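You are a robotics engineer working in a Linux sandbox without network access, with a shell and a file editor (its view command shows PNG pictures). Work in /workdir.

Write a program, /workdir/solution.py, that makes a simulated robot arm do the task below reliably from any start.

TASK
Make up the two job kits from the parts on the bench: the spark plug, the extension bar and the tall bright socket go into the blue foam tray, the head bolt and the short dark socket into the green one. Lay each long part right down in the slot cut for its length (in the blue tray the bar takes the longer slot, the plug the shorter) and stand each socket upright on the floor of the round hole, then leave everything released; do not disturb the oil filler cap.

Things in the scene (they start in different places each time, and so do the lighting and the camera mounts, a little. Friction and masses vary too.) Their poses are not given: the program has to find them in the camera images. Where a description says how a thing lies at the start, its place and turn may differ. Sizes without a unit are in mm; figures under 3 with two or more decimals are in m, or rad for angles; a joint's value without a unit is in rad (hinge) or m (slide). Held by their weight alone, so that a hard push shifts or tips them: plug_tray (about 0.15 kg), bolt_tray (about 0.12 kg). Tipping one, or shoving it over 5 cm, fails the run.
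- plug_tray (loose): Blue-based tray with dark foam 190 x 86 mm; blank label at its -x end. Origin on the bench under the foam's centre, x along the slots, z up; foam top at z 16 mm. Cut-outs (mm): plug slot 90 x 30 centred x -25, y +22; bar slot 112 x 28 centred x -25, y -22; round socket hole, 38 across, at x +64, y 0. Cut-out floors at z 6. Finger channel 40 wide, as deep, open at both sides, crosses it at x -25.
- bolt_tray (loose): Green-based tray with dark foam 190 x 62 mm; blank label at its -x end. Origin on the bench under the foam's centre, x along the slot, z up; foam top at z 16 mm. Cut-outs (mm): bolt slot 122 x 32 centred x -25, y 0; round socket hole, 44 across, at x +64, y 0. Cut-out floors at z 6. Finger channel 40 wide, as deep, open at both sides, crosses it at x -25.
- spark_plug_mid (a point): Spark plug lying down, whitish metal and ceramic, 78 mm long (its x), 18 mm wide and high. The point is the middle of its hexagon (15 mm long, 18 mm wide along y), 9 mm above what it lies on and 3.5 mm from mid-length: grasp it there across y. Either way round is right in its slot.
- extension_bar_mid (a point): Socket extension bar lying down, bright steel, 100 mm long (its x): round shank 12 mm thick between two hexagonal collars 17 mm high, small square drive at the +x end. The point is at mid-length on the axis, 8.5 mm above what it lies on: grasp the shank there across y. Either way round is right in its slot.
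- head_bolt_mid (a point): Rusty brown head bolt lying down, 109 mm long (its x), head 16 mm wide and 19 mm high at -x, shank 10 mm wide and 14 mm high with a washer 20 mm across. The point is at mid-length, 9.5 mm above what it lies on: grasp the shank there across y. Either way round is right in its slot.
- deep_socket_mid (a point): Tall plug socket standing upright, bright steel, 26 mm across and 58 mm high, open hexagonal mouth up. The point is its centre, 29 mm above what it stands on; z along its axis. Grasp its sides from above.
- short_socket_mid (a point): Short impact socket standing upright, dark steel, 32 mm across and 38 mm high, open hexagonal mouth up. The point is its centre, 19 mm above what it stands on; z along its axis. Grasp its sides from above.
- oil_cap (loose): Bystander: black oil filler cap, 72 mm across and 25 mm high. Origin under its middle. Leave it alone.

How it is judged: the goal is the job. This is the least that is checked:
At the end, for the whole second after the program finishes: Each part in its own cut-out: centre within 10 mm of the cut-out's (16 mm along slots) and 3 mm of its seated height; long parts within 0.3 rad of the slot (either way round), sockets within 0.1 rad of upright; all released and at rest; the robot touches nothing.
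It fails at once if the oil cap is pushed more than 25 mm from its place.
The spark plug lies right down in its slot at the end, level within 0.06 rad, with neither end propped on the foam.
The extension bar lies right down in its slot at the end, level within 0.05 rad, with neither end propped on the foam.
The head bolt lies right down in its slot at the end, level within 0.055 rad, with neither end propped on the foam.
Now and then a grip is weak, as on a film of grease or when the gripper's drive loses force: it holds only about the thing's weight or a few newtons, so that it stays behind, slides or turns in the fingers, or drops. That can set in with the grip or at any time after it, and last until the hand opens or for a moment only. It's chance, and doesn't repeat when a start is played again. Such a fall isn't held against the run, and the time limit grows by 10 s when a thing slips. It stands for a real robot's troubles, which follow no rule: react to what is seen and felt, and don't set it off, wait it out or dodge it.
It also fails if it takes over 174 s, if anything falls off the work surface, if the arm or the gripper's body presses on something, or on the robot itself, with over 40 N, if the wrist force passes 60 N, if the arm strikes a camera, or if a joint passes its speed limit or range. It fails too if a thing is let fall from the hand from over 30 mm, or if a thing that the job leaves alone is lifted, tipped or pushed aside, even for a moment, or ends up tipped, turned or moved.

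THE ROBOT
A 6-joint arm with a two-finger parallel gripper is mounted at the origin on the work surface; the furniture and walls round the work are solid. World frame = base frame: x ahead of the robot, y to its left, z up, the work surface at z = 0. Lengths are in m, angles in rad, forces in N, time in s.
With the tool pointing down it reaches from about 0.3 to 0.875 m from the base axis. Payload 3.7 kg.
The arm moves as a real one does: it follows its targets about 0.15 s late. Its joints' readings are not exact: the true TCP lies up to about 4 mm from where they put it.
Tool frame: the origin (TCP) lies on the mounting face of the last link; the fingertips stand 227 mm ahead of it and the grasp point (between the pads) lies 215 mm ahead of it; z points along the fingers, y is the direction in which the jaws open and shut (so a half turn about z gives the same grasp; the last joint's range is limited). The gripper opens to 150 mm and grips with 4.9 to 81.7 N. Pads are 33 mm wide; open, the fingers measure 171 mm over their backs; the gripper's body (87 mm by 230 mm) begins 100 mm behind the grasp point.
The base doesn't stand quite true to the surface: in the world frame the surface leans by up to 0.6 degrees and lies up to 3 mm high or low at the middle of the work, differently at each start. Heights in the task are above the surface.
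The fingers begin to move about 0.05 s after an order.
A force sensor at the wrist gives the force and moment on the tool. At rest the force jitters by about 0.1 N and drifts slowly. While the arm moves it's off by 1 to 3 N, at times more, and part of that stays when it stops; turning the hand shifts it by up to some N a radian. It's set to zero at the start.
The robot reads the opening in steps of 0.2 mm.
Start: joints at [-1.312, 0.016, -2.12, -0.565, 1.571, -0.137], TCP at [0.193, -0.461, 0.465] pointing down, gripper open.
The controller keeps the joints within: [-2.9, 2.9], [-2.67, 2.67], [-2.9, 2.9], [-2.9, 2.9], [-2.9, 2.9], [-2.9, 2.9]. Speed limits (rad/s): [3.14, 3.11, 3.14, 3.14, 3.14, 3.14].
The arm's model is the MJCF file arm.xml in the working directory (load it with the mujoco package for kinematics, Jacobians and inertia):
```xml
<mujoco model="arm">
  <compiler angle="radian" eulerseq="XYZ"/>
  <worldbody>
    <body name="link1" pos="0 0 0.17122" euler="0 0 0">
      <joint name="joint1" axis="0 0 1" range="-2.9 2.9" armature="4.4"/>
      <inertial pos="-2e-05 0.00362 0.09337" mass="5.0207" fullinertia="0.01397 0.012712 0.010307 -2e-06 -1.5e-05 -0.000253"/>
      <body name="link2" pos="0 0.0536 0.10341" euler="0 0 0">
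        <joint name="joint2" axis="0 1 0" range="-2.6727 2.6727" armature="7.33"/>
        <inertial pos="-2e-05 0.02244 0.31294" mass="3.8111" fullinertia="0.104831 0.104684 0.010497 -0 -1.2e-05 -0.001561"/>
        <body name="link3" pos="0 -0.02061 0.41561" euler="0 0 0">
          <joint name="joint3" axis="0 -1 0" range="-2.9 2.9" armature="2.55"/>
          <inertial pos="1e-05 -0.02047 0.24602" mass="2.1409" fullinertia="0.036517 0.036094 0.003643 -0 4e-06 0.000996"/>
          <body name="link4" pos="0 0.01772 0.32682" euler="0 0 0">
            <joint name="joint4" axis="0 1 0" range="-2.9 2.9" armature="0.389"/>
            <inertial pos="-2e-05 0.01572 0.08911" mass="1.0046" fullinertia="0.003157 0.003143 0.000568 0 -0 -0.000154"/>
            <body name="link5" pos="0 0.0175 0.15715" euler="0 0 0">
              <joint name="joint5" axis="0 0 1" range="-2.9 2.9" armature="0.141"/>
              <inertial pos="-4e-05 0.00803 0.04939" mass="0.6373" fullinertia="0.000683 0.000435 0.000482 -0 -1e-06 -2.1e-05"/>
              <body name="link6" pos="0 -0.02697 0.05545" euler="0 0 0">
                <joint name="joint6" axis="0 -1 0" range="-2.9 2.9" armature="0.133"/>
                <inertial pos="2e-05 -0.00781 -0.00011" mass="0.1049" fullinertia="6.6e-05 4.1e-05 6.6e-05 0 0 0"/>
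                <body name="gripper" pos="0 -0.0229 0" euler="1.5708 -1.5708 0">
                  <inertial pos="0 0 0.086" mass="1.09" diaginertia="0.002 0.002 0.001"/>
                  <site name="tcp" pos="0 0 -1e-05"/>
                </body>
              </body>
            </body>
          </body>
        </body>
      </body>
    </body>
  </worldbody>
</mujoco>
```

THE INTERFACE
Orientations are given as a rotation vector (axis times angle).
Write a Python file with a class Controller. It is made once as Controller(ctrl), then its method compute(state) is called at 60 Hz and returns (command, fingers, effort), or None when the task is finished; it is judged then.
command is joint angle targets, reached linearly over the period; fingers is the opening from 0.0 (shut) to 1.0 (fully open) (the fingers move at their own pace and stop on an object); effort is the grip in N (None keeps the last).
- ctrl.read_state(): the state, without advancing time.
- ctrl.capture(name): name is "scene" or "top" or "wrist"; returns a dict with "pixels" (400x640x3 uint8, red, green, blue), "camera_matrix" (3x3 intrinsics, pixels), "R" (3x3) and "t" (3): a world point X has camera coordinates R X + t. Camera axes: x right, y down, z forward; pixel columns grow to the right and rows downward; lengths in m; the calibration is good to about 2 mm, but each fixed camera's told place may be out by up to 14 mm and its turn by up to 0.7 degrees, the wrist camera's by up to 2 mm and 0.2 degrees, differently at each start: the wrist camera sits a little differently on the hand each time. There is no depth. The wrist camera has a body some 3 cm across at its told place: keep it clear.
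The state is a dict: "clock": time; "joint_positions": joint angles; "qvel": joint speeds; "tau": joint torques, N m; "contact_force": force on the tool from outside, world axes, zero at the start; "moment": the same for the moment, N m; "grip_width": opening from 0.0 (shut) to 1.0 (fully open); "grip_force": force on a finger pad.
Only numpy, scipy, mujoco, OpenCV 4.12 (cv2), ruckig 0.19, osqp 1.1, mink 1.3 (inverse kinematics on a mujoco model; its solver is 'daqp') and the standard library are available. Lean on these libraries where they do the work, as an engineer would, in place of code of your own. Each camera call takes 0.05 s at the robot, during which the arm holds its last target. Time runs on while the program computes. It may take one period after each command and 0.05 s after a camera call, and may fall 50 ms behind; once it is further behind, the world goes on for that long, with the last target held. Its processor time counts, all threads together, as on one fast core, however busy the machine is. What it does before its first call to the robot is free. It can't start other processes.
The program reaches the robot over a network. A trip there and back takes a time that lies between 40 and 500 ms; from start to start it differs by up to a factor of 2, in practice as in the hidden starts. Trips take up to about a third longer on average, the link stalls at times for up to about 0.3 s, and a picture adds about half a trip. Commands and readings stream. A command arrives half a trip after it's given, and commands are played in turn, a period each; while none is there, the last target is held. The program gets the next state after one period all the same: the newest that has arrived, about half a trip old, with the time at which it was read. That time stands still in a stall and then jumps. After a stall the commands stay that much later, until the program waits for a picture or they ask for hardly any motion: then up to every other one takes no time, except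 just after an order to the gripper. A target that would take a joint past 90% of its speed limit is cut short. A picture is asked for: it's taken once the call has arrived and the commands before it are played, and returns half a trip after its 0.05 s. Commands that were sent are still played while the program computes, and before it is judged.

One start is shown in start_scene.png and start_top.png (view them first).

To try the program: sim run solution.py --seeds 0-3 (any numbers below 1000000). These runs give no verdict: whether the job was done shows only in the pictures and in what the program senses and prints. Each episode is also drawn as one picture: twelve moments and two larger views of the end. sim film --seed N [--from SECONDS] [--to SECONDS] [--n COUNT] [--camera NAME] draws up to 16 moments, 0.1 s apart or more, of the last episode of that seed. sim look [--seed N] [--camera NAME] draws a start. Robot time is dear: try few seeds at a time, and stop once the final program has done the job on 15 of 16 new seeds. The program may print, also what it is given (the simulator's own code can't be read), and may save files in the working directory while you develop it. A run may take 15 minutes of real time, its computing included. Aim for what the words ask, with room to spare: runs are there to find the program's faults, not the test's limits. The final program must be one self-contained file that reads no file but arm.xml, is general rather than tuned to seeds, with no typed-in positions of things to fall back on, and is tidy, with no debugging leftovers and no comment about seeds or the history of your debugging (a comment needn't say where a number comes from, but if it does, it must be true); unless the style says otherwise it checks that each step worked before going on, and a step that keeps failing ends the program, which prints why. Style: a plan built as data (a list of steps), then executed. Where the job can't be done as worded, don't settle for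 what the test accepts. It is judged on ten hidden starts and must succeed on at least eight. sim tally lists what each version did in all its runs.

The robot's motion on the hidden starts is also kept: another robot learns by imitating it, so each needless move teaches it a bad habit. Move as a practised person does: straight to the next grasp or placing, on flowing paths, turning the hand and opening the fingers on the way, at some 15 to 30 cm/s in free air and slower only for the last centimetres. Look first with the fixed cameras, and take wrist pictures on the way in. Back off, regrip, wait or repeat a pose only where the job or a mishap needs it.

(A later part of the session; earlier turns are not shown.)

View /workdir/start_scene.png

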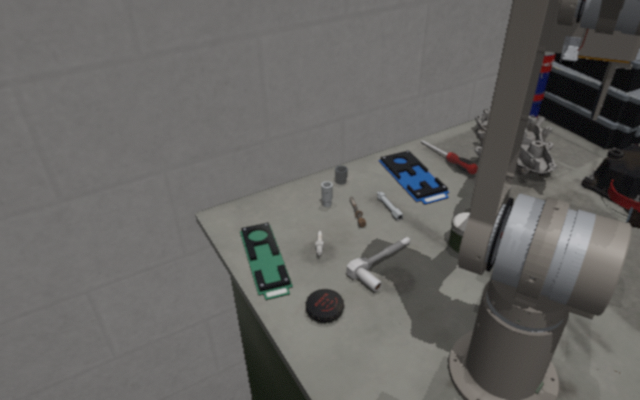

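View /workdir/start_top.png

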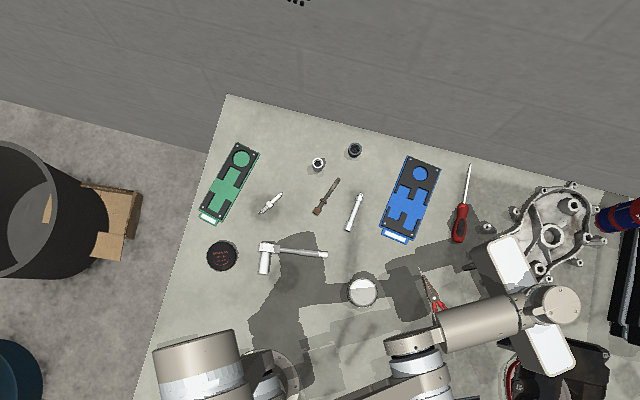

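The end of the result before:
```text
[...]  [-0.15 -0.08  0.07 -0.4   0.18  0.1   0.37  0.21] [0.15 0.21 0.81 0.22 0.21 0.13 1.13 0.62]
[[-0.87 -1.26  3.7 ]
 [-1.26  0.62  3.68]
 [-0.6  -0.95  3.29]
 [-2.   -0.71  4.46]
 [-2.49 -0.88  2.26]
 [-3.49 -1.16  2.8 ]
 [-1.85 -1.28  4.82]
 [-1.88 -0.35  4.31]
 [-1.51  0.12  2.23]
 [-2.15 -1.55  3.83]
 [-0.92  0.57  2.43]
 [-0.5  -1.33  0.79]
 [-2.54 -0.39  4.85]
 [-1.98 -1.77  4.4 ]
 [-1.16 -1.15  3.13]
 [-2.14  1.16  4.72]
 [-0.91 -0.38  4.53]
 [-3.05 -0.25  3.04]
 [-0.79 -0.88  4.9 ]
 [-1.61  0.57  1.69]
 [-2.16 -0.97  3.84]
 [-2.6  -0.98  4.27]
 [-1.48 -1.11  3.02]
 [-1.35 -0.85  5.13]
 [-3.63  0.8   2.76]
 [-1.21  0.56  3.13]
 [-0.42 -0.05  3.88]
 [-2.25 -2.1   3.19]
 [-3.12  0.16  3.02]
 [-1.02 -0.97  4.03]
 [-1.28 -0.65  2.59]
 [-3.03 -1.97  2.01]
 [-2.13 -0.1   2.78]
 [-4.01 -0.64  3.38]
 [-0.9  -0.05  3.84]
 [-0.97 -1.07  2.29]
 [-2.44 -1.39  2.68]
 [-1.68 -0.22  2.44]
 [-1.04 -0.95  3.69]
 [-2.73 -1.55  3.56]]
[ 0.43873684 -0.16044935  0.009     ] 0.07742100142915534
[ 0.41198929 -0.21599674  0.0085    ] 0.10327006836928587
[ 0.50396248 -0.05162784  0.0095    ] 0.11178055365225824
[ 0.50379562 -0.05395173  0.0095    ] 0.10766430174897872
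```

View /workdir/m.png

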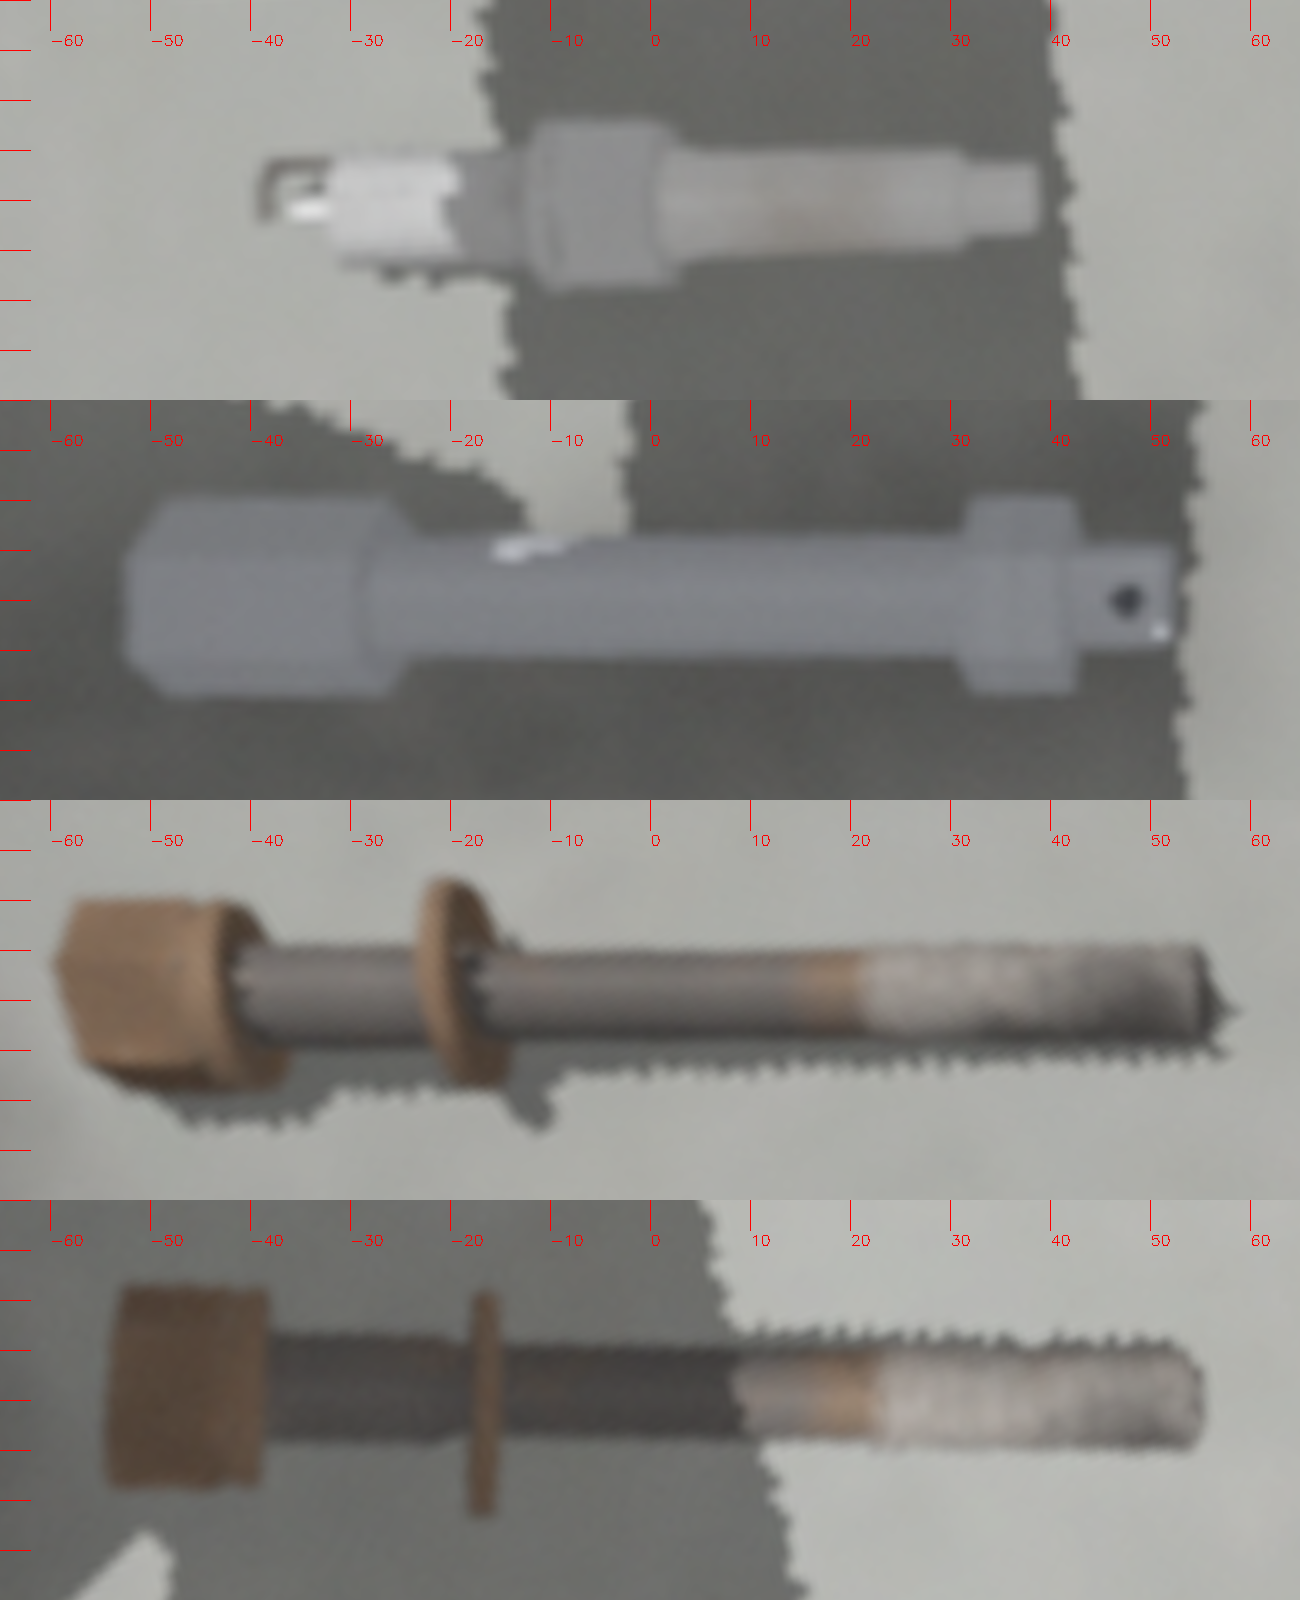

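```bash
cd /workdir; cat > dev/a_head.py <<'E'
"""Make up two job kits: lay three long parts in their slots and stand two sockets in their holes.

The top camera finds the trays, the parts and the wall behind the bench. The job is then built as a
list of steps and executed. The wrist camera refines each part and tray on the way in, and every step
checks its own result; a mishap puts steps that find the part again at the head of the plan.
Units are m, rad, N and s; shape tables are in mm.
"""
import itertools
from dataclasses import dataclass, field

import cv2
import mink
import mujoco
import numpy as np
import ruckig
from scipy.optimize import least_squares
from scipy.spatial.transform import Rotation

cv2.setNumThreads(1)

MM = 0.001
PERIOD = 1 / 60
UP = np.array([0.0, 0.0, 1.0])

# The hand, measured from the grasp point in tool axes.
GRASP_POINT = 0.215
FINGER_TIP = 0.012
FINGER_THICKNESS = 0.0105
PAD_HALF_WIDTH = 0.0165
FULL_OPENING = 0.150

# The trays.
FLOOR, FOAM_TOP = 0.006, 0.016
TRAY_HALF_LENGTH = 0.095
CHANNEL_X, CHANNEL_HALF_WIDTH = -0.025, 0.020
HOLE_X = 0.064


def heading(yaw):
    return np.array([np.cos(yaw), np.sin(yaw), 0.0])


def turn(yaw):
    c, s = np.cos(yaw), np.sin(yaw)
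    return np.array([[c, -s, 0.0], [s, c, 0.0], [0.0, 0.0, 1.0]])


def wrap(angle, period=2 * np.pi):
    return (angle + period / 2) % period - period / 2


def unit(v):
    return v / np.maximum(np.linalg.norm(v, axis=-1, keepdims=True), 1e-12)


def ring(count):
    angles = np.arange(count) * 2 * np.pi / count
    return np.c_[np.cos(angles), np.sin(angles), np.zeros(count)]


def box(xs, ys, zs):
    return np.array(list(itertools.product(xs, ys, zs)))


# ---------------------------------------------------------------------------------------- the things

@dataclass(eq=False)
class Tray:
    name: str
    channel: int            # the colour channel in which its base outshines red
    half_width: float
    slots: tuple            # (y, half length, half width) of each slot
    hole_radius: float
    origin: np.ndarray = None
    yaw: float = 0.0
    measured: bool = False  # seen by the wrist camera

    def to_world(self, points):
        return np.asarray(points) @ turn(self.yaw).T + self.origin

    def to_local(self, points):
        return (np.asarray(points) - self.origin) @ turn(self.yaw)

    def is_cut_out(self, points):
        x, y = points[..., 0], points[..., 1]
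        cut = (abs(x - CHANNEL_X) < CHANNEL_HALF_WIDTH) | (np.hypot(x - HOLE_X, y) < self.hole_radius)
        for centre, half_length, half_width in self.slots:
            cut |= (abs(x - CHANNEL_X) < half_length) & (abs(y - centre) < half_width)
        return cut

    def height_at(self, points):
        """Height of the tray above the bench at world points; zero beside it."""
        local = self.to_local(points)
        x, y = local[..., 0], abs(local[..., 1])
        base = (x > -TRAY_HALF_LENGTH - 0.02) & (x < TRAY_HALF_LENGTH + 0.003) & (y < self.half_width + 0.003)
        foam = (abs(x) < TRAY_HALF_LENGTH) & (y < self.half_width) & ~self.is_cut_out(local)
        return np.where(foam, FOAM_TOP, np.where(base, FLOOR, 0.0))

    def cut_edges(self):
        """Points on the walls of the cut-outs, and their normals into the foam, in tray axes."""
        normals = [ring(32)]
        points = [ring(32) * self.hole_radius + [HOLE_X, 0, 0]]
        for centre, half_length, half_width in (*self.slots, (0.0, CHANNEL_HALF_WIDTH, self.half_width)):
            half = (half_length, half_width)
            for axis, side in itertools.product((0, 1), (-1, 1)):
                along = np.arange(0.003 - half[1 - axis], half[1 - axis] - 0.0025, 0.003)
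                normal = side * np.eye(3)[axis]
                points.append(normal * half[axis] + np.outer(along, np.eye(3)[1 - axis]) + [CHANNEL_X, centre, 0])
                normals.append(np.tile(normal, (len(along), 1)))
        points, normals = np.vstack(points), np.vstack(normals)
        keep = abs(points[:, 1]) < self.half_width - 0.002
        for slide in (-0.002, 0.002):
            keep &= ~self.is_cut_out(points + 0.001 * normals + slide * np.cross(normals, UP))
        return points[keep], normals[keep]


@dataclass(eq=False)
class Part:
    name: str
    tray: Tray
    seat: tuple             # centre of its cut-out in tray axes
    play: tuple             # how far it can lie from there, along and across the tray
    profile: tuple          # (from, to, radius) of each round section along its axis, mm
    rest: float             # height of its centre above what it lies or stands on
    width: float            # between the pads
    bright: bool            # brighter than the bench
    mouth: float = 0.0      # radius of a socket's mouth; zero for a long part
    grip_shift: float = 0.0  # from its centre along its axis to where it is gripped
    centre: np.ndarray = None
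    axis: np.ndarray = field(default_factory=UP.copy)
    measured: bool = False  # seen by the wrist camera
    seated: bool = False
    mishaps: int = 0

    @property
    def is_socket(self):
        return self.mouth > 0

    @property
    def stands(self):
        return self.axis[2] > 0.7

    @property
    def half_length(self):
        return self.profile[-1][1] * MM

    @property
    def radius(self):
        return max(section[2] for section in self.profile) * MM

    def sections(self, centre, axis):
        """The two end circles of each section, as world points."""
        side = unit(np.cross(axis, UP if abs(axis[2]) < 0.9 else [1.0, 0.0, 0.0]))
        circle = ring(24) @ np.array([side, np.cross(axis, side), axis])
        return [np.vstack([centre + MM * (end * axis + radius * circle) for end in ends])
                for *ends, radius in self.profile]

    def discs(self):
        """Rows of (x, y, radius, top) that cover the part from above."""
        if self.stands:
            return np.array([[*self.centre[:2], self.radius, self.centre[2] + self.half_length]])
        rows = []
        for start, end, radius in self.profile:
            for along in np.linspace(start, end, int((end - start) / 6) + 2):
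                x, y, z = self.centre + along * MM * self.axis
                rows.append([x, y, radius * MM, z + radius * MM])
        return np.array(rows)


def make_things():
    blue = Tray("blue tray", 2, 0.043, ((0.022, 0.045, 0.015), (-0.022, 0.056, 0.014)), 0.019)
    green = Tray("green tray", 1, 0.031, ((0.0, 0.061, 0.016),), 0.022)
    parts = [
        Part("tall socket", blue, (HOLE_X, 0.0), (0.006, 0.006), ((-29, 29, 13),), 0.029, 0.026, True, mouth=0.009),
        Part("short socket", green, (HOLE_X, 0.0), (0.006, 0.006), ((-19, 19, 16),), 0.019, 0.032, False, mouth=0.011),
        Part("spark plug", blue, (CHANNEL_X, 0.022), (0.006, 0.006),
             ((-39, -32, 4), (-32, -11, 5.8), (-11, 3, 8.7), (3, 31, 5.3), (31, 39, 3.7)), 0.009, 0.018, True),
        Part("extension bar", blue, (CHANNEL_X, -0.022), (0.006, 0.005),
             ((-50, -26, 9.5), (-26, 31, 6), (31, 41, 9.5), (41, 50, 5)), 0.0085, 0.012, True),
        # The bolt is gripped a little towards its tip, to keep the pads off its washer.
        Part("head bolt", green, (CHANNEL_X, 0.0), (0.0065, 0.006),
             ((-54.5, -39.5, 9), (-39.5, -18.5, 5), (-18.5, -16, 10.5), (-16, 54.5, 4.8)), 0.0095, 0.010, False,
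             grip_shift=0.003),
    ]
    return [blue, green], parts


E
cat > dev/b_vision.py <<'E'
# -------------------------------------------------------------------------------------------- vision

class View:
    """A picture with its camera, and a mask of the pixels that nothing is known to hide."""

    def __init__(self, picture, correction=0.0):
        self.pixels = picture["pixels"].astype(np.float32)
        self.K, self.R, self.t = picture["camera_matrix"], picture["R"], picture["t"] + correction
        self.eye = -self.R.T @ self.t
        self.clear = np.ones(self.pixels.shape[:2], np.uint8)

    def project(self, points):
        image = (points @ self.R.T + self.t) @ self.K.T
        return image[..., :2] / image[..., 2:]

    def onto_level(self, points, z):
        """Where the lines of sight through world points meet the level z."""
        rays = points - self.eye
        return self.eye + rays * (z - self.eye[2]) / rays[..., 2:]

    def hide(self, points):
        hull = cv2.convexHull(self.project(points).round().astype(np.int32))
        cv2.fillConvexPoly(self.clear, hull, 0)
        cv2.polylines(self.clear, [hull], True, 0, 7)

    def sees(self, points):
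        return sample(self.clear, self.project(points)) > 0

    def rectify(self, centre, cells, step):
        """The picture and its mask on the level of centre: columns along x, rows along y."""
        corner = centre - step * np.array([*cells, 0])
        H = self.K @ np.c_[self.R[:, :2] * step, self.R @ corner + self.t]
        size = tuple(2 * int(n) + 1 for n in cells)
        flags = cv2.INTER_LINEAR | cv2.WARP_INVERSE_MAP
        return (cv2.warpPerspective(self.pixels, H, size, flags=flags, borderMode=cv2.BORDER_REPLICATE),
                cv2.warpPerspective(self.clear, H, size, flags=flags))

    def pixel_size(self, point):
        return np.linalg.norm(point - self.eye) / self.K[0, 0]

    def image_normals(self, points, normals, tangents):
        at = self.project(points)
        across = unit(self.project(points + 1e-4 * tangents) - at)[:, ::-1] * [1, -1]
        return across * np.sign(np.sum(across * (self.project(points + 1e-4 * normals) - at), axis=1))[:, None]


def sample(image, at):
    grid = at.astype(np.float32).reshape(len(at), -1, 2)
    return cv2.remap(image, grid, None, cv2.INTER_LINEAR).reshape(at.shape[:-1])


def steepest_rise(image, at, normals, reach):
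    """The pixel within reach of each point, along its normal, where the image rises most; and the rise."""
    offsets = np.arange(-reach, reach + 0.01, 0.125)
    line = at[:, None] + offsets[:, None] * normals[:, None]
    rise = sum(sample(image, line + d * normals[:, None]) - sample(image, line - d * normals[:, None])
               for d in (0.5, 1.0)) / 2
    return at + offsets[rise.argmax(axis=1), None] * normals, rise.max(axis=1)


def tray_colour(pixels, tray):
    """How much of the tray's colour each pixel has: in grey levels, and as a share that shadows leave alone."""
    excess = pixels[..., tray.channel] - np.maximum(pixels[..., 0], pixels[..., 3 - tray.channel] - 10)
    return excess, np.clip(excess / (pixels[..., tray.channel] + 25), 0, 0.25)


@dataclass
class Match:
    score: float
    centre: np.ndarray
    yaw: float


class EdgeMap:
    """Oriented edges of a view on one level, in which outlines are sought by shifting and turning them."""

    DIRECTIONS = 16

    def __init__(self, view, centre, reach, size, step, contrary=0.0, tray=None):
        """reach: how far to search in x and y; size: the outline's radius; contrary: worth of an edge
        whose brightness steps the wrong way. With a tray, the edges are those of its colour."""
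        self.centre, self.step = centre, step
        self.reach = np.ceil(np.broadcast_to(reach, 2) / step).astype(int)
        self.margin = int(size / step) + 3
        pixels, self.clear = view.rectify(centre, self.reach + self.margin, step)
        pixel = max(view.pixel_size(centre) / step, 1.0)
        if tray is None:
            log = np.log(pixels + 12)
            layers = [log[..., 1], 2 * (log[..., 0] - log[..., 2])]
        else:
            layers = [3 * tray_colour(pixels, tray)[1]]
        layers = [cv2.GaussianBlur(layer, (0, 0), 0.6 * pixel) for layer in layers]
        gx, gy = ([cv2.Sobel(layer, -1, *order, scale=pixel / 8) for layer in layers] for order in ((1, 0), (0, 1)))
        strength = np.sqrt(sum(g * g for g in gx + gy)) + 1e-6
        nearby = cv2.dilate(strength, np.ones((2 * round(1.5 * pixel) + 1,) * 2, np.uint8))
        weight = strength / (nearby + 0.025) * self.clear
        falling = []
        rising = []
        for c, s, _ in ring(self.DIRECTIONS)[:self.DIRECTIONS // 2].astype(np.float32):
            slopes = [(c * x + s * y) / strength for x, y in zip(gx, gy)]
            response = weight * sum(slope * slope for slope in slopes) ** 2
            rising.append(np.where(slopes[0] > 0, response, contrary * response))
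            falling.append((1 + contrary) * response - rising[-1])
        self.responses = rising + falling

    def search(self, points, normals, yaws):
        """Best score and yaw at each shift of an outline whose normals point to the brighter side."""
        width, height = 2 * self.reach + 1
        scores = np.zeros((len(yaws), height, width), np.float32)
        for score, yaw in zip(scores, yaws):
            cells = np.round(points @ turn(yaw).T / self.step).astype(int)[:, :2] + self.margin
            bins = np.round((np.arctan2(normals[:, 1], normals[:, 0]) + yaw) * self.DIRECTIONS / (2 * np.pi))
            for (x, y), direction in zip(cells.tolist(), (bins.astype(int) % self.DIRECTIONS).tolist()):
                score += self.responses[direction][y:y + height, x:x + width]
            in_sight = self.clear[cells[:, 1] + self.reach[1], cells[:, 0] + self.reach[0]].sum()
            score /= max(in_sight if self.reach.max() * self.step < 0.05 else len(points), 0.4 * len(points))
        return scores.max(axis=0), np.asarray(yaws)[scores.argmax(axis=0)]

    def matches(self, points, normals, yaws, count=1):
        """The best separate matches of an outline, best first."""
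        scores, best_yaws = self.search(points, normals, yaws)
        found = []
        for _ in range(count):
            _, score, _, (x, y) = cv2.minMaxLoc(scores)
            shift = np.r_[np.array([x, y]) - self.reach, 0] * self.step
            found.append(Match(score, self.centre + shift, best_yaws[y, x]))
            cv2.circle(scores, (x, y), int(0.02 / self.step), 0, -1)
        return found


def outline(view, part, centre, axis, spacing):
    """The part's outline in the view, laid on its key level: that of a standing socket's rim, else of its axis.

    Returns the key point, points from it, and normals towards the brighter side."""
    stands = axis[2] > 0.7
    key = centre + part.half_length * axis * stands
    cell, half = 0.0004, 220
    canvas = np.zeros((2 * half, 2 * half), np.uint8)
    for section in part.sections(centre, axis):
        flat = (view.onto_level(section, key[2]) - key)[:, :2] / cell + half
        cv2.fillConvexPoly(canvas, cv2.convexHull(flat.round().astype(np.int32)), 1)
    contour = max(cv2.findContours(canvas, cv2.RETR_EXTERNAL, cv2.CHAIN_APPROX_NONE)[0], key=len)[:, 0]
    contour = np.c_[contour - half, np.zeros(len(contour))] * cell
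    inward = unit(np.cross(np.roll(contour, -4, axis=0) - np.roll(contour, 4, axis=0), UP))
    every = max(int(spacing / cell), 1)
    points, normals = contour[::every], inward[::every] * (1 if part.bright else -1)
    if stands:
        circle = ring(int(2 * np.pi * part.radius / spacing))
        before_wall = np.linalg.norm(contour[:, None] - circle * part.radius, axis=2).min(axis=0) > 0.002
        points = np.vstack([points, circle[before_wall] * part.radius, circle * part.mouth])
        normals = np.vstack([normals, -circle[before_wall], circle])
    return key, points, normals


def seek_part(view, part, centre, axis, reach, yaws, step, contrary, count=1):
    """Matches of a part near a guessed pose; their yaws are turns from the guess."""
    key, points, normals = outline(view, part, centre, axis, 2.5 * step)
    edges = EdgeMap(view, key, reach, np.linalg.norm(points, axis=1).max(), step, contrary)
    found = edges.matches(points, normals, yaws, count)
    for match in found:
        match.centre += centre - key
    return found


def refine_part(view, part, centre, axis, reach, swing):
    """Score, centre and axis of a part within reach and swing of a guess, from a wrist picture."""
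    for reach, swing, step, yaw_step in ((reach, swing, 0.0012, 0.05), (0.0025, 0.04, 0.0005, 0.02)):
        yaws = [0.0] if axis[2] > 0.7 else np.linspace(-swing, swing, 2 * int(np.ceil(swing / yaw_step)) + 1)
        match, = seek_part(view, part, centre, axis, reach, yaws, step, 0.7)
        centre, axis = match.centre, turn(match.yaw) @ axis
    return match.score, centre, axis


def seek_tray(view, tray, centre, reach, yaws, step):
    points, normals = tray.cut_edges()
    edges = EdgeMap(view, centre + UP * 0.01, reach, TRAY_HALF_LENGTH, step, tray=tray)
    match, = edges.matches(points[::2], -normals[::2], yaws)
    match.centre -= UP * 0.01
    return match


def fit_tray(view, tray, origin, yaw, height_doubt):
    """Fit a tray's place, yaw and height to the edges of its cut-outs, starting from a close guess.

    Returns the origin, the yaw, the number of edge points that agree, and the height's standard error."""
    points, normals = tray.cut_edges()
    excess, share = tray_colour(view.pixels, tray)
    # A wall that faces the camera meets the coloured floor at its foot; any other hides it with its top.
    facing = np.sum(normals * ((view.eye - origin) @ turn(yaw) - points), axis=1) < 0
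    points[:, 2] = np.where(facing, FLOOR, FOAM_TOP)
    pose = start = np.r_[origin, yaw]

    def placed(pose):
        return points @ turn(pose[3]).T + pose[:3]

    for reach in (5, 2.5):
        world, outward = placed(pose), normals @ turn(pose[3]).T
        inward = view.image_normals(world, -outward, np.cross(outward, UP))
        rough, contrast = steepest_rise(share, view.project(world), inward, reach)
        edge, _ = steepest_rise(excess, rough, inward, 1.5)
        valid = (contrast > 0.04) & view.sees(world)

        def misfit(pose):
            pixels = np.sum((view.project(placed(pose)) - edge) * inward, axis=1)[valid]
            return np.r_[pixels, (pose - start) / [0.02, 0.02, height_doubt, 0.2] * 0.5]

        fit = least_squares(misfit, pose, loss="cauchy", f_scale=0.6, x_scale=[MM, MM, MM, 0.01], max_nfev=12)
        pose = fit.x
    agreeing = int(np.sum(abs(fit.fun[:-4]) < 1.0))
    return pose[:3], pose[3], agreeing, np.sqrt(np.linalg.inv(fit.jac.T @ fit.jac)[2, 2])


def calibrate_wrist(picture, grasp_point, rotation, opening):
    """The shift of the wrist camera, in its own axes, that lays the model of the open pads on their image."""
    view = View(picture)
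    grey = view.pixels.mean(axis=2)
    lengthwise, crosswise = np.linspace(-0.022, 0.006, 12), np.linspace(-0.013, 0.013, 12)
    points, normals = [], []
    for y in (-opening / 2 - PAD_EDGE_BACK, opening / 2 + PAD_EDGE_BACK):
        for side in (-1, 1):
            points += [(side * PAD_EDGE_HALF_WIDTH, y, z) for z in lengthwise]
            normals += [(side, 0, 0)] * len(lengthwise)
        points += [(x, y, PAD_EDGE_TIP) for x in crosswise]
        normals += [(0, 0, 1)] * len(crosswise)
    points, normals = np.array(points) @ rotation.T + grasp_point, np.array(normals) @ rotation.T
    outward = view.image_normals(points, normals, np.cross(normals, rotation[:, 1]))
    shift = np.zeros(3)
    for reach in (6, 2.5):
        edge, _ = steepest_rise(grey, view.project(points + shift), outward, reach)
        shift = least_squares(
            lambda s: np.r_[np.sum((view.project(points + s) - edge) * outward, axis=1), s / 0.002],
            shift, loss="cauchy", f_scale=0.5, x_scale=MM).x
    return view.R @ shift if np.abs(shift).max() < 0.004 else np.zeros(3)


def survey_trays(view, trays):
    """Find both trays in the top picture, anywhere ahead of the robot."""
    centre, step = np.array([0.5, 0.0, FLOOR]), 0.003
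    cells = np.array([120, 200])
    pixels, _ = view.rectify(centre, cells, step)
    for tray in trays:
        mask = (tray_colour(pixels, tray)[1] > 0.1).astype(np.uint8)
        count, _, stats, middles = cv2.connectedComponentsWithStats(
            cv2.morphologyEx(mask, cv2.MORPH_CLOSE, np.ones((7, 7), np.uint8)))
        blobs = [i for i in range(1, count) if stats[i, cv2.CC_STAT_AREA] * step ** 2 > 0.003]
        found = [seek_tray(view, tray, np.r_[centre[:2] + (middles[i] - cells) * step, 0.0], 0.04,
                           np.arange(-np.pi, np.pi, 0.06), 0.002) for i in blobs]
        best = max(found, key=lambda match: match.score, default=None)
        if best is None or best.score < 0.3:
            raise Failure(f"the {tray.name} is not to be seen")
        tray.origin, tray.yaw = best.centre, best.yaw


def survey_wall(view, trays):
    """Normal and distance of the wall: the long straight step in brightness beyond the trays."""
    middle = np.mean([tray.origin for tray in trays], axis=0)
    ahead = np.arctan2(middle[1], middle[0])
    grey = np.log(view.pixels.mean(axis=2) + 12)
    depths, widths = np.arange(0.08, 0.4, 0.002), np.linspace(-0.15, 0.3, 40)
    best = (-np.inf,)
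    for yaw in ahead + np.arange(-0.5, 0.5, 0.01):
        grid = middle + depths[:, None, None] * heading(yaw) + widths[:, None] * heading(yaw - np.pi / 2)
        levels = sample(grey, view.project(grid))
        steps = abs((levels[4:] - levels[:-4]).mean(axis=1))
        best = max(best, (steps.max(), yaw, depths[steps.argmax() + 2]))
    _, yaw, depth = best
    return heading(yaw), middle @ heading(yaw) + depth


def survey_parts(view, trays, parts):
    """Find the parts in the top picture: the best set of matches round the trays that do not overlap."""
    origins = np.array([tray.origin for tray in trays])
    middle = origins.mean(axis=0)
    reach = np.ptp(origins[:, :2], axis=0) / 2 + [0.15, 0.03]
    options = []
    for part in parts:
        axis = UP if part.is_socket else heading(0)
        yaws = [0.0] if part.is_socket else np.arange(-np.pi, np.pi, 0.09)
        guess = middle + UP * part.rest
        found = seek_part(view, part, guess, axis, reach, yaws, 0.0025, 0.0, count=5)
        found = [match for match in found if not any(tray.height_at(match.centre) for tray in trays)]
        near = [0.0] if part.is_socket else np.add.outer([0, np.pi], np.linspace(-0.08, 0.08, 5)).ravel()
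        refined = []
        for match in found[:3]:
            fine, = seek_part(view, part, match.centre, turn(match.yaw) @ axis, 0.006, near, 0.0012, 0.0)
            refined.append((fine.score, fine.centre, turn(match.yaw + fine.yaw) @ axis))
        options.append(refined)

    def merit(choice):
        apart = all(np.linalg.norm((a[1] - b[1])[:2]) > 0.025 for a, b in itertools.combinations(choice, 2))
        return sum(option[0] for option in choice) * apart

    choice = max(itertools.product(*options), key=merit, default=None)
    if choice is None or merit(choice) == 0:
        raise Failure("the five parts cannot be told apart in the top picture")
    for part, (_, centre, axis) in zip(parts, choice):
        part.centre, part.axis = centre, axis
    return options


PAD_EDGE_BACK, PAD_EDGE_HALF_WIDTH, PAD_EDGE_TIP = 0.0, 0.0158, 0.012
class Failure(Exception): pass
E
cat > dev/t_top.py <<'E'
import pickle,glob,time,sys
exec(open('dev/a_head.py').read()+open('dev/b_vision.py').read())
d=pickle.load(open(sorted(glob.glob('data/p0*'))[0],'rb'))
o=[]
a,b=int(sys.argv[1]),int(sys.argv[2])
for s in range(a,b):
    im=cv2.imread(f'looks/top_{s}.png'); v=View({**d['top'],'pixels':im[:,:,::-1]})
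    trays,parts=make_things(); t=time.process_time(); survey_trays(v,trays); t1=time.process_time(); n,w=survey_wall(v,trays); t2=time.process_time(); op=survey_parts(v,trays,parts)
    print(s,'%.2f %.2f %.2f'%(t1-t,t2-t1,time.process_time()-t2),'wall %.3f %.3f'%(np.arctan2(n[1],n[0]),w),' | '.join(' '.join('%.2f'%x[0] for x in y) for y in op),[int(1000*(w-p.centre@n)) for p in parts],[int(1000*(w-t.to_world([.064,0,0])@n)) for t in trays])
    im=cv2.resize(im,None,fx=2,fy=2,interpolation=cv2.INTER_CUBIC); P=lambda X:(v.project(X)*2+.5).round().astype(int)
    for t in trays:
        for u in P(t.to_world(t.cut_edges()[0]+UP*.01)): cv2.circle(im,u,0,(0,255,255))
    for p,c in zip(parts,[(0,0,255),(0,255,0),(255,0,255),(255,0,0),(0,128,255)]):
        k,pt,nn=outline(v,p,p.centre,p.axis,.003)
        for u in P(k+pt): cv2.circle(im,u,1,c,-1)
    cv2.line(im,*P(np.array([n*w+np.cross(n,UP)*x for x in(-.2,.5)])),(0,0,255))
    o.append(im[180:520,380:900])
cv2.imwrite('m.png',np.vstack([np.hstack(o[i:i+4]) for i in range(0,len(o),4)]))
E
python dev/t_top.py 0 20
```

View /workdir/m.png

```text
0 0.05 0.03 0.16 wall -0.410 0.587 0.40 0.28 0.25 | 0.58 0.24 | 0.50 0.46 0.52 | 0.38 0.44 0.40 | 0.63 [18, -35, 248, 110, 90] [69, 36]
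1 0.04 0.03 0.14 wall -0.252 0.704 0.34 0.28 | 0.60 0.22 0.23 | 0.53 0.48 0.50 | 0.46 0.39 0.40 | 0.61 [74, 85, 348, 352, 181] [119, 140]
2 0.04 0.03 0.14 wall -0.242 0.693 0.32 0.32 0.23 | 0.55 0.26 0.22 | 0.46 0.44 0.50 | 0.46 0.35 0.36 | 0.53 0.46 0.42 [118, 116, 338, 218, 207] [98, 90]
3 0.04 0.03 0.15 wall -0.253 0.693 0.41 0.26 0.19 | 0.61 0.28 | 0.45 0.49 0.43 | 0.37 0.38 0.37 | 0.62 [84, 121, 339, 202, 221] [105, 140]
4 0.04 0.03 0.16 wall -0.241 0.663 0.37 0.26 0.28 | 0.66 0.30 0.22 | 0.49 0.51 0.40 | 0.39 0.37 0.40 | 0.64 [59, 61, 342, 350, 179] [103, 165]
5 0.04 0.03 0.15 wall -0.249 0.678 0.42 0.20 0.23 | 0.60 0.31 0.23 | 0.45 0.43 0.41 | 0.34 0.34 0.34 | 0.64 [132, 54, 335, 342, 142] [121, 107]
6 0.04 0.03 0.14 wall -0.289 0.694 0.46 0.17 | 0.61 0.25 0.22 | 0.51 0.47 0.52 | 0.39 0.42 0.40 | 0.58 0.40 [39, 88, 339, 346, 203] [100, 101]
7 0.04 0.03 0.15 wall -0.260 0.696 0.41 0.23 0.23 | 0.64 0.33 | 0.47 0.44 0.39 | 0.38 0.38 0.34 | 0.66 [145, 58, 349, 354, 179] [97, 126]
8 0.04 0.03 0.16 wall -0.231 0.675 0.40 0.20 0.27 | 0.65 0.21 0.19 | 0.48 0.52 0.42 | 0.43 0.37 0.36 | 0.53 [101, 63, 336, 247, 224] [119, 121]
9 0.04 0.03 0.18 wall -0.273 0.688 0.41 0.25 | 0.56 0.25 | 0.54 0.53 0.47 | 0.48 0.41 0.37 | 0.58 [79, 129, 337, 343, 199] [123, 81]
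10 0.04 0.03 0.15 wall -0.244 0.680 0.41 0.30 0.25 | 0.58 0.31 0.26 | 0.52 0.51 0.42 | 0.40 0.40 0.37 | 0.61 [121, 104, 337, 342, 216] [93, 91]
11 0.04 0.03 0.16 wall -0.277 0.665 0.35 0.35 0.24 | 0.63 0.25 | 0.57 0.53 0.52 | 0.48 0.52 0.46 | 0.51 0.50 0.55 [106, 85, 343, 348, 227] [160, 133]
12 0.04 0.03 0.15 wall -0.295 0.678 0.40 0.18 0.25 | 0.59 0.27 0.21 | 0.48 0.46 0.41 | 0.35 0.36 0.37 | 0.59 [43, 91, 335, 343, 165] [90, 129]
13 0.04 0.03 0.17 wall -0.246 0.708 0.44 0.25 | 0.65 0.34 0.19 | 0.53 0.45 0.46 | 0.43 0.40 0.39 | 0.62 [139, 63, 347, 354, 250] [141, 111]
14 0.04 0.03 0.18 wall -0.443 0.616 0.28 0.32 0.35 | 0.59 0.23 | 0.52 0.50 0.50 | 0.45 0.41 0.38 | 0.63 [20, 10, 296, 307, 131] [36, 111]
15 0.04 0.04 0.16 wall -0.259 0.690 0.42 0.23 | 0.64 0.30 0.22 | 0.40 0.35 0.44 | 0.33 0.34 0.36 | 0.60 [80, 135, 357, 238, 220] [117, 67]
16 0.04 0.03 0.16 wall -0.260 0.692 0.39 0.27 0.21 | 0.61 0.24 0.19 | 0.53 0.52 0.39 | 0.46 0.39 0.37 | 0.63 0.40 [54, 78, 337, 344, 152] [81, 142]
17 0.04 0.03 0.17 wall -0.249 0.703 0.45 0.19 0.22 | 0.64 0.30 | 0.53 0.55 0.41 | 0.48 0.43 0.39 | 0.60 [140, 55, 347, 354, 200] [92, 180]
18 0.04 0.03 0.15 wall -0.255 0.685 0.32 0.25 0.37 | 0.63 0.29 0.21 | 0.46 0.49 0.43 | 0.39 0.37 0.32 | 0.61 [115, 49, 334, 341, 203] [111, 130]
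19 0.04 0.03 0.16 wall -0.247 0.678 0.42 0.27 0.28 | 0.60 0.33 | 0.49 0.41 0.49 | 0.35 0.37 0.34 | 0.59 [92, 154, 338, 344, 198] [114, 91]
```

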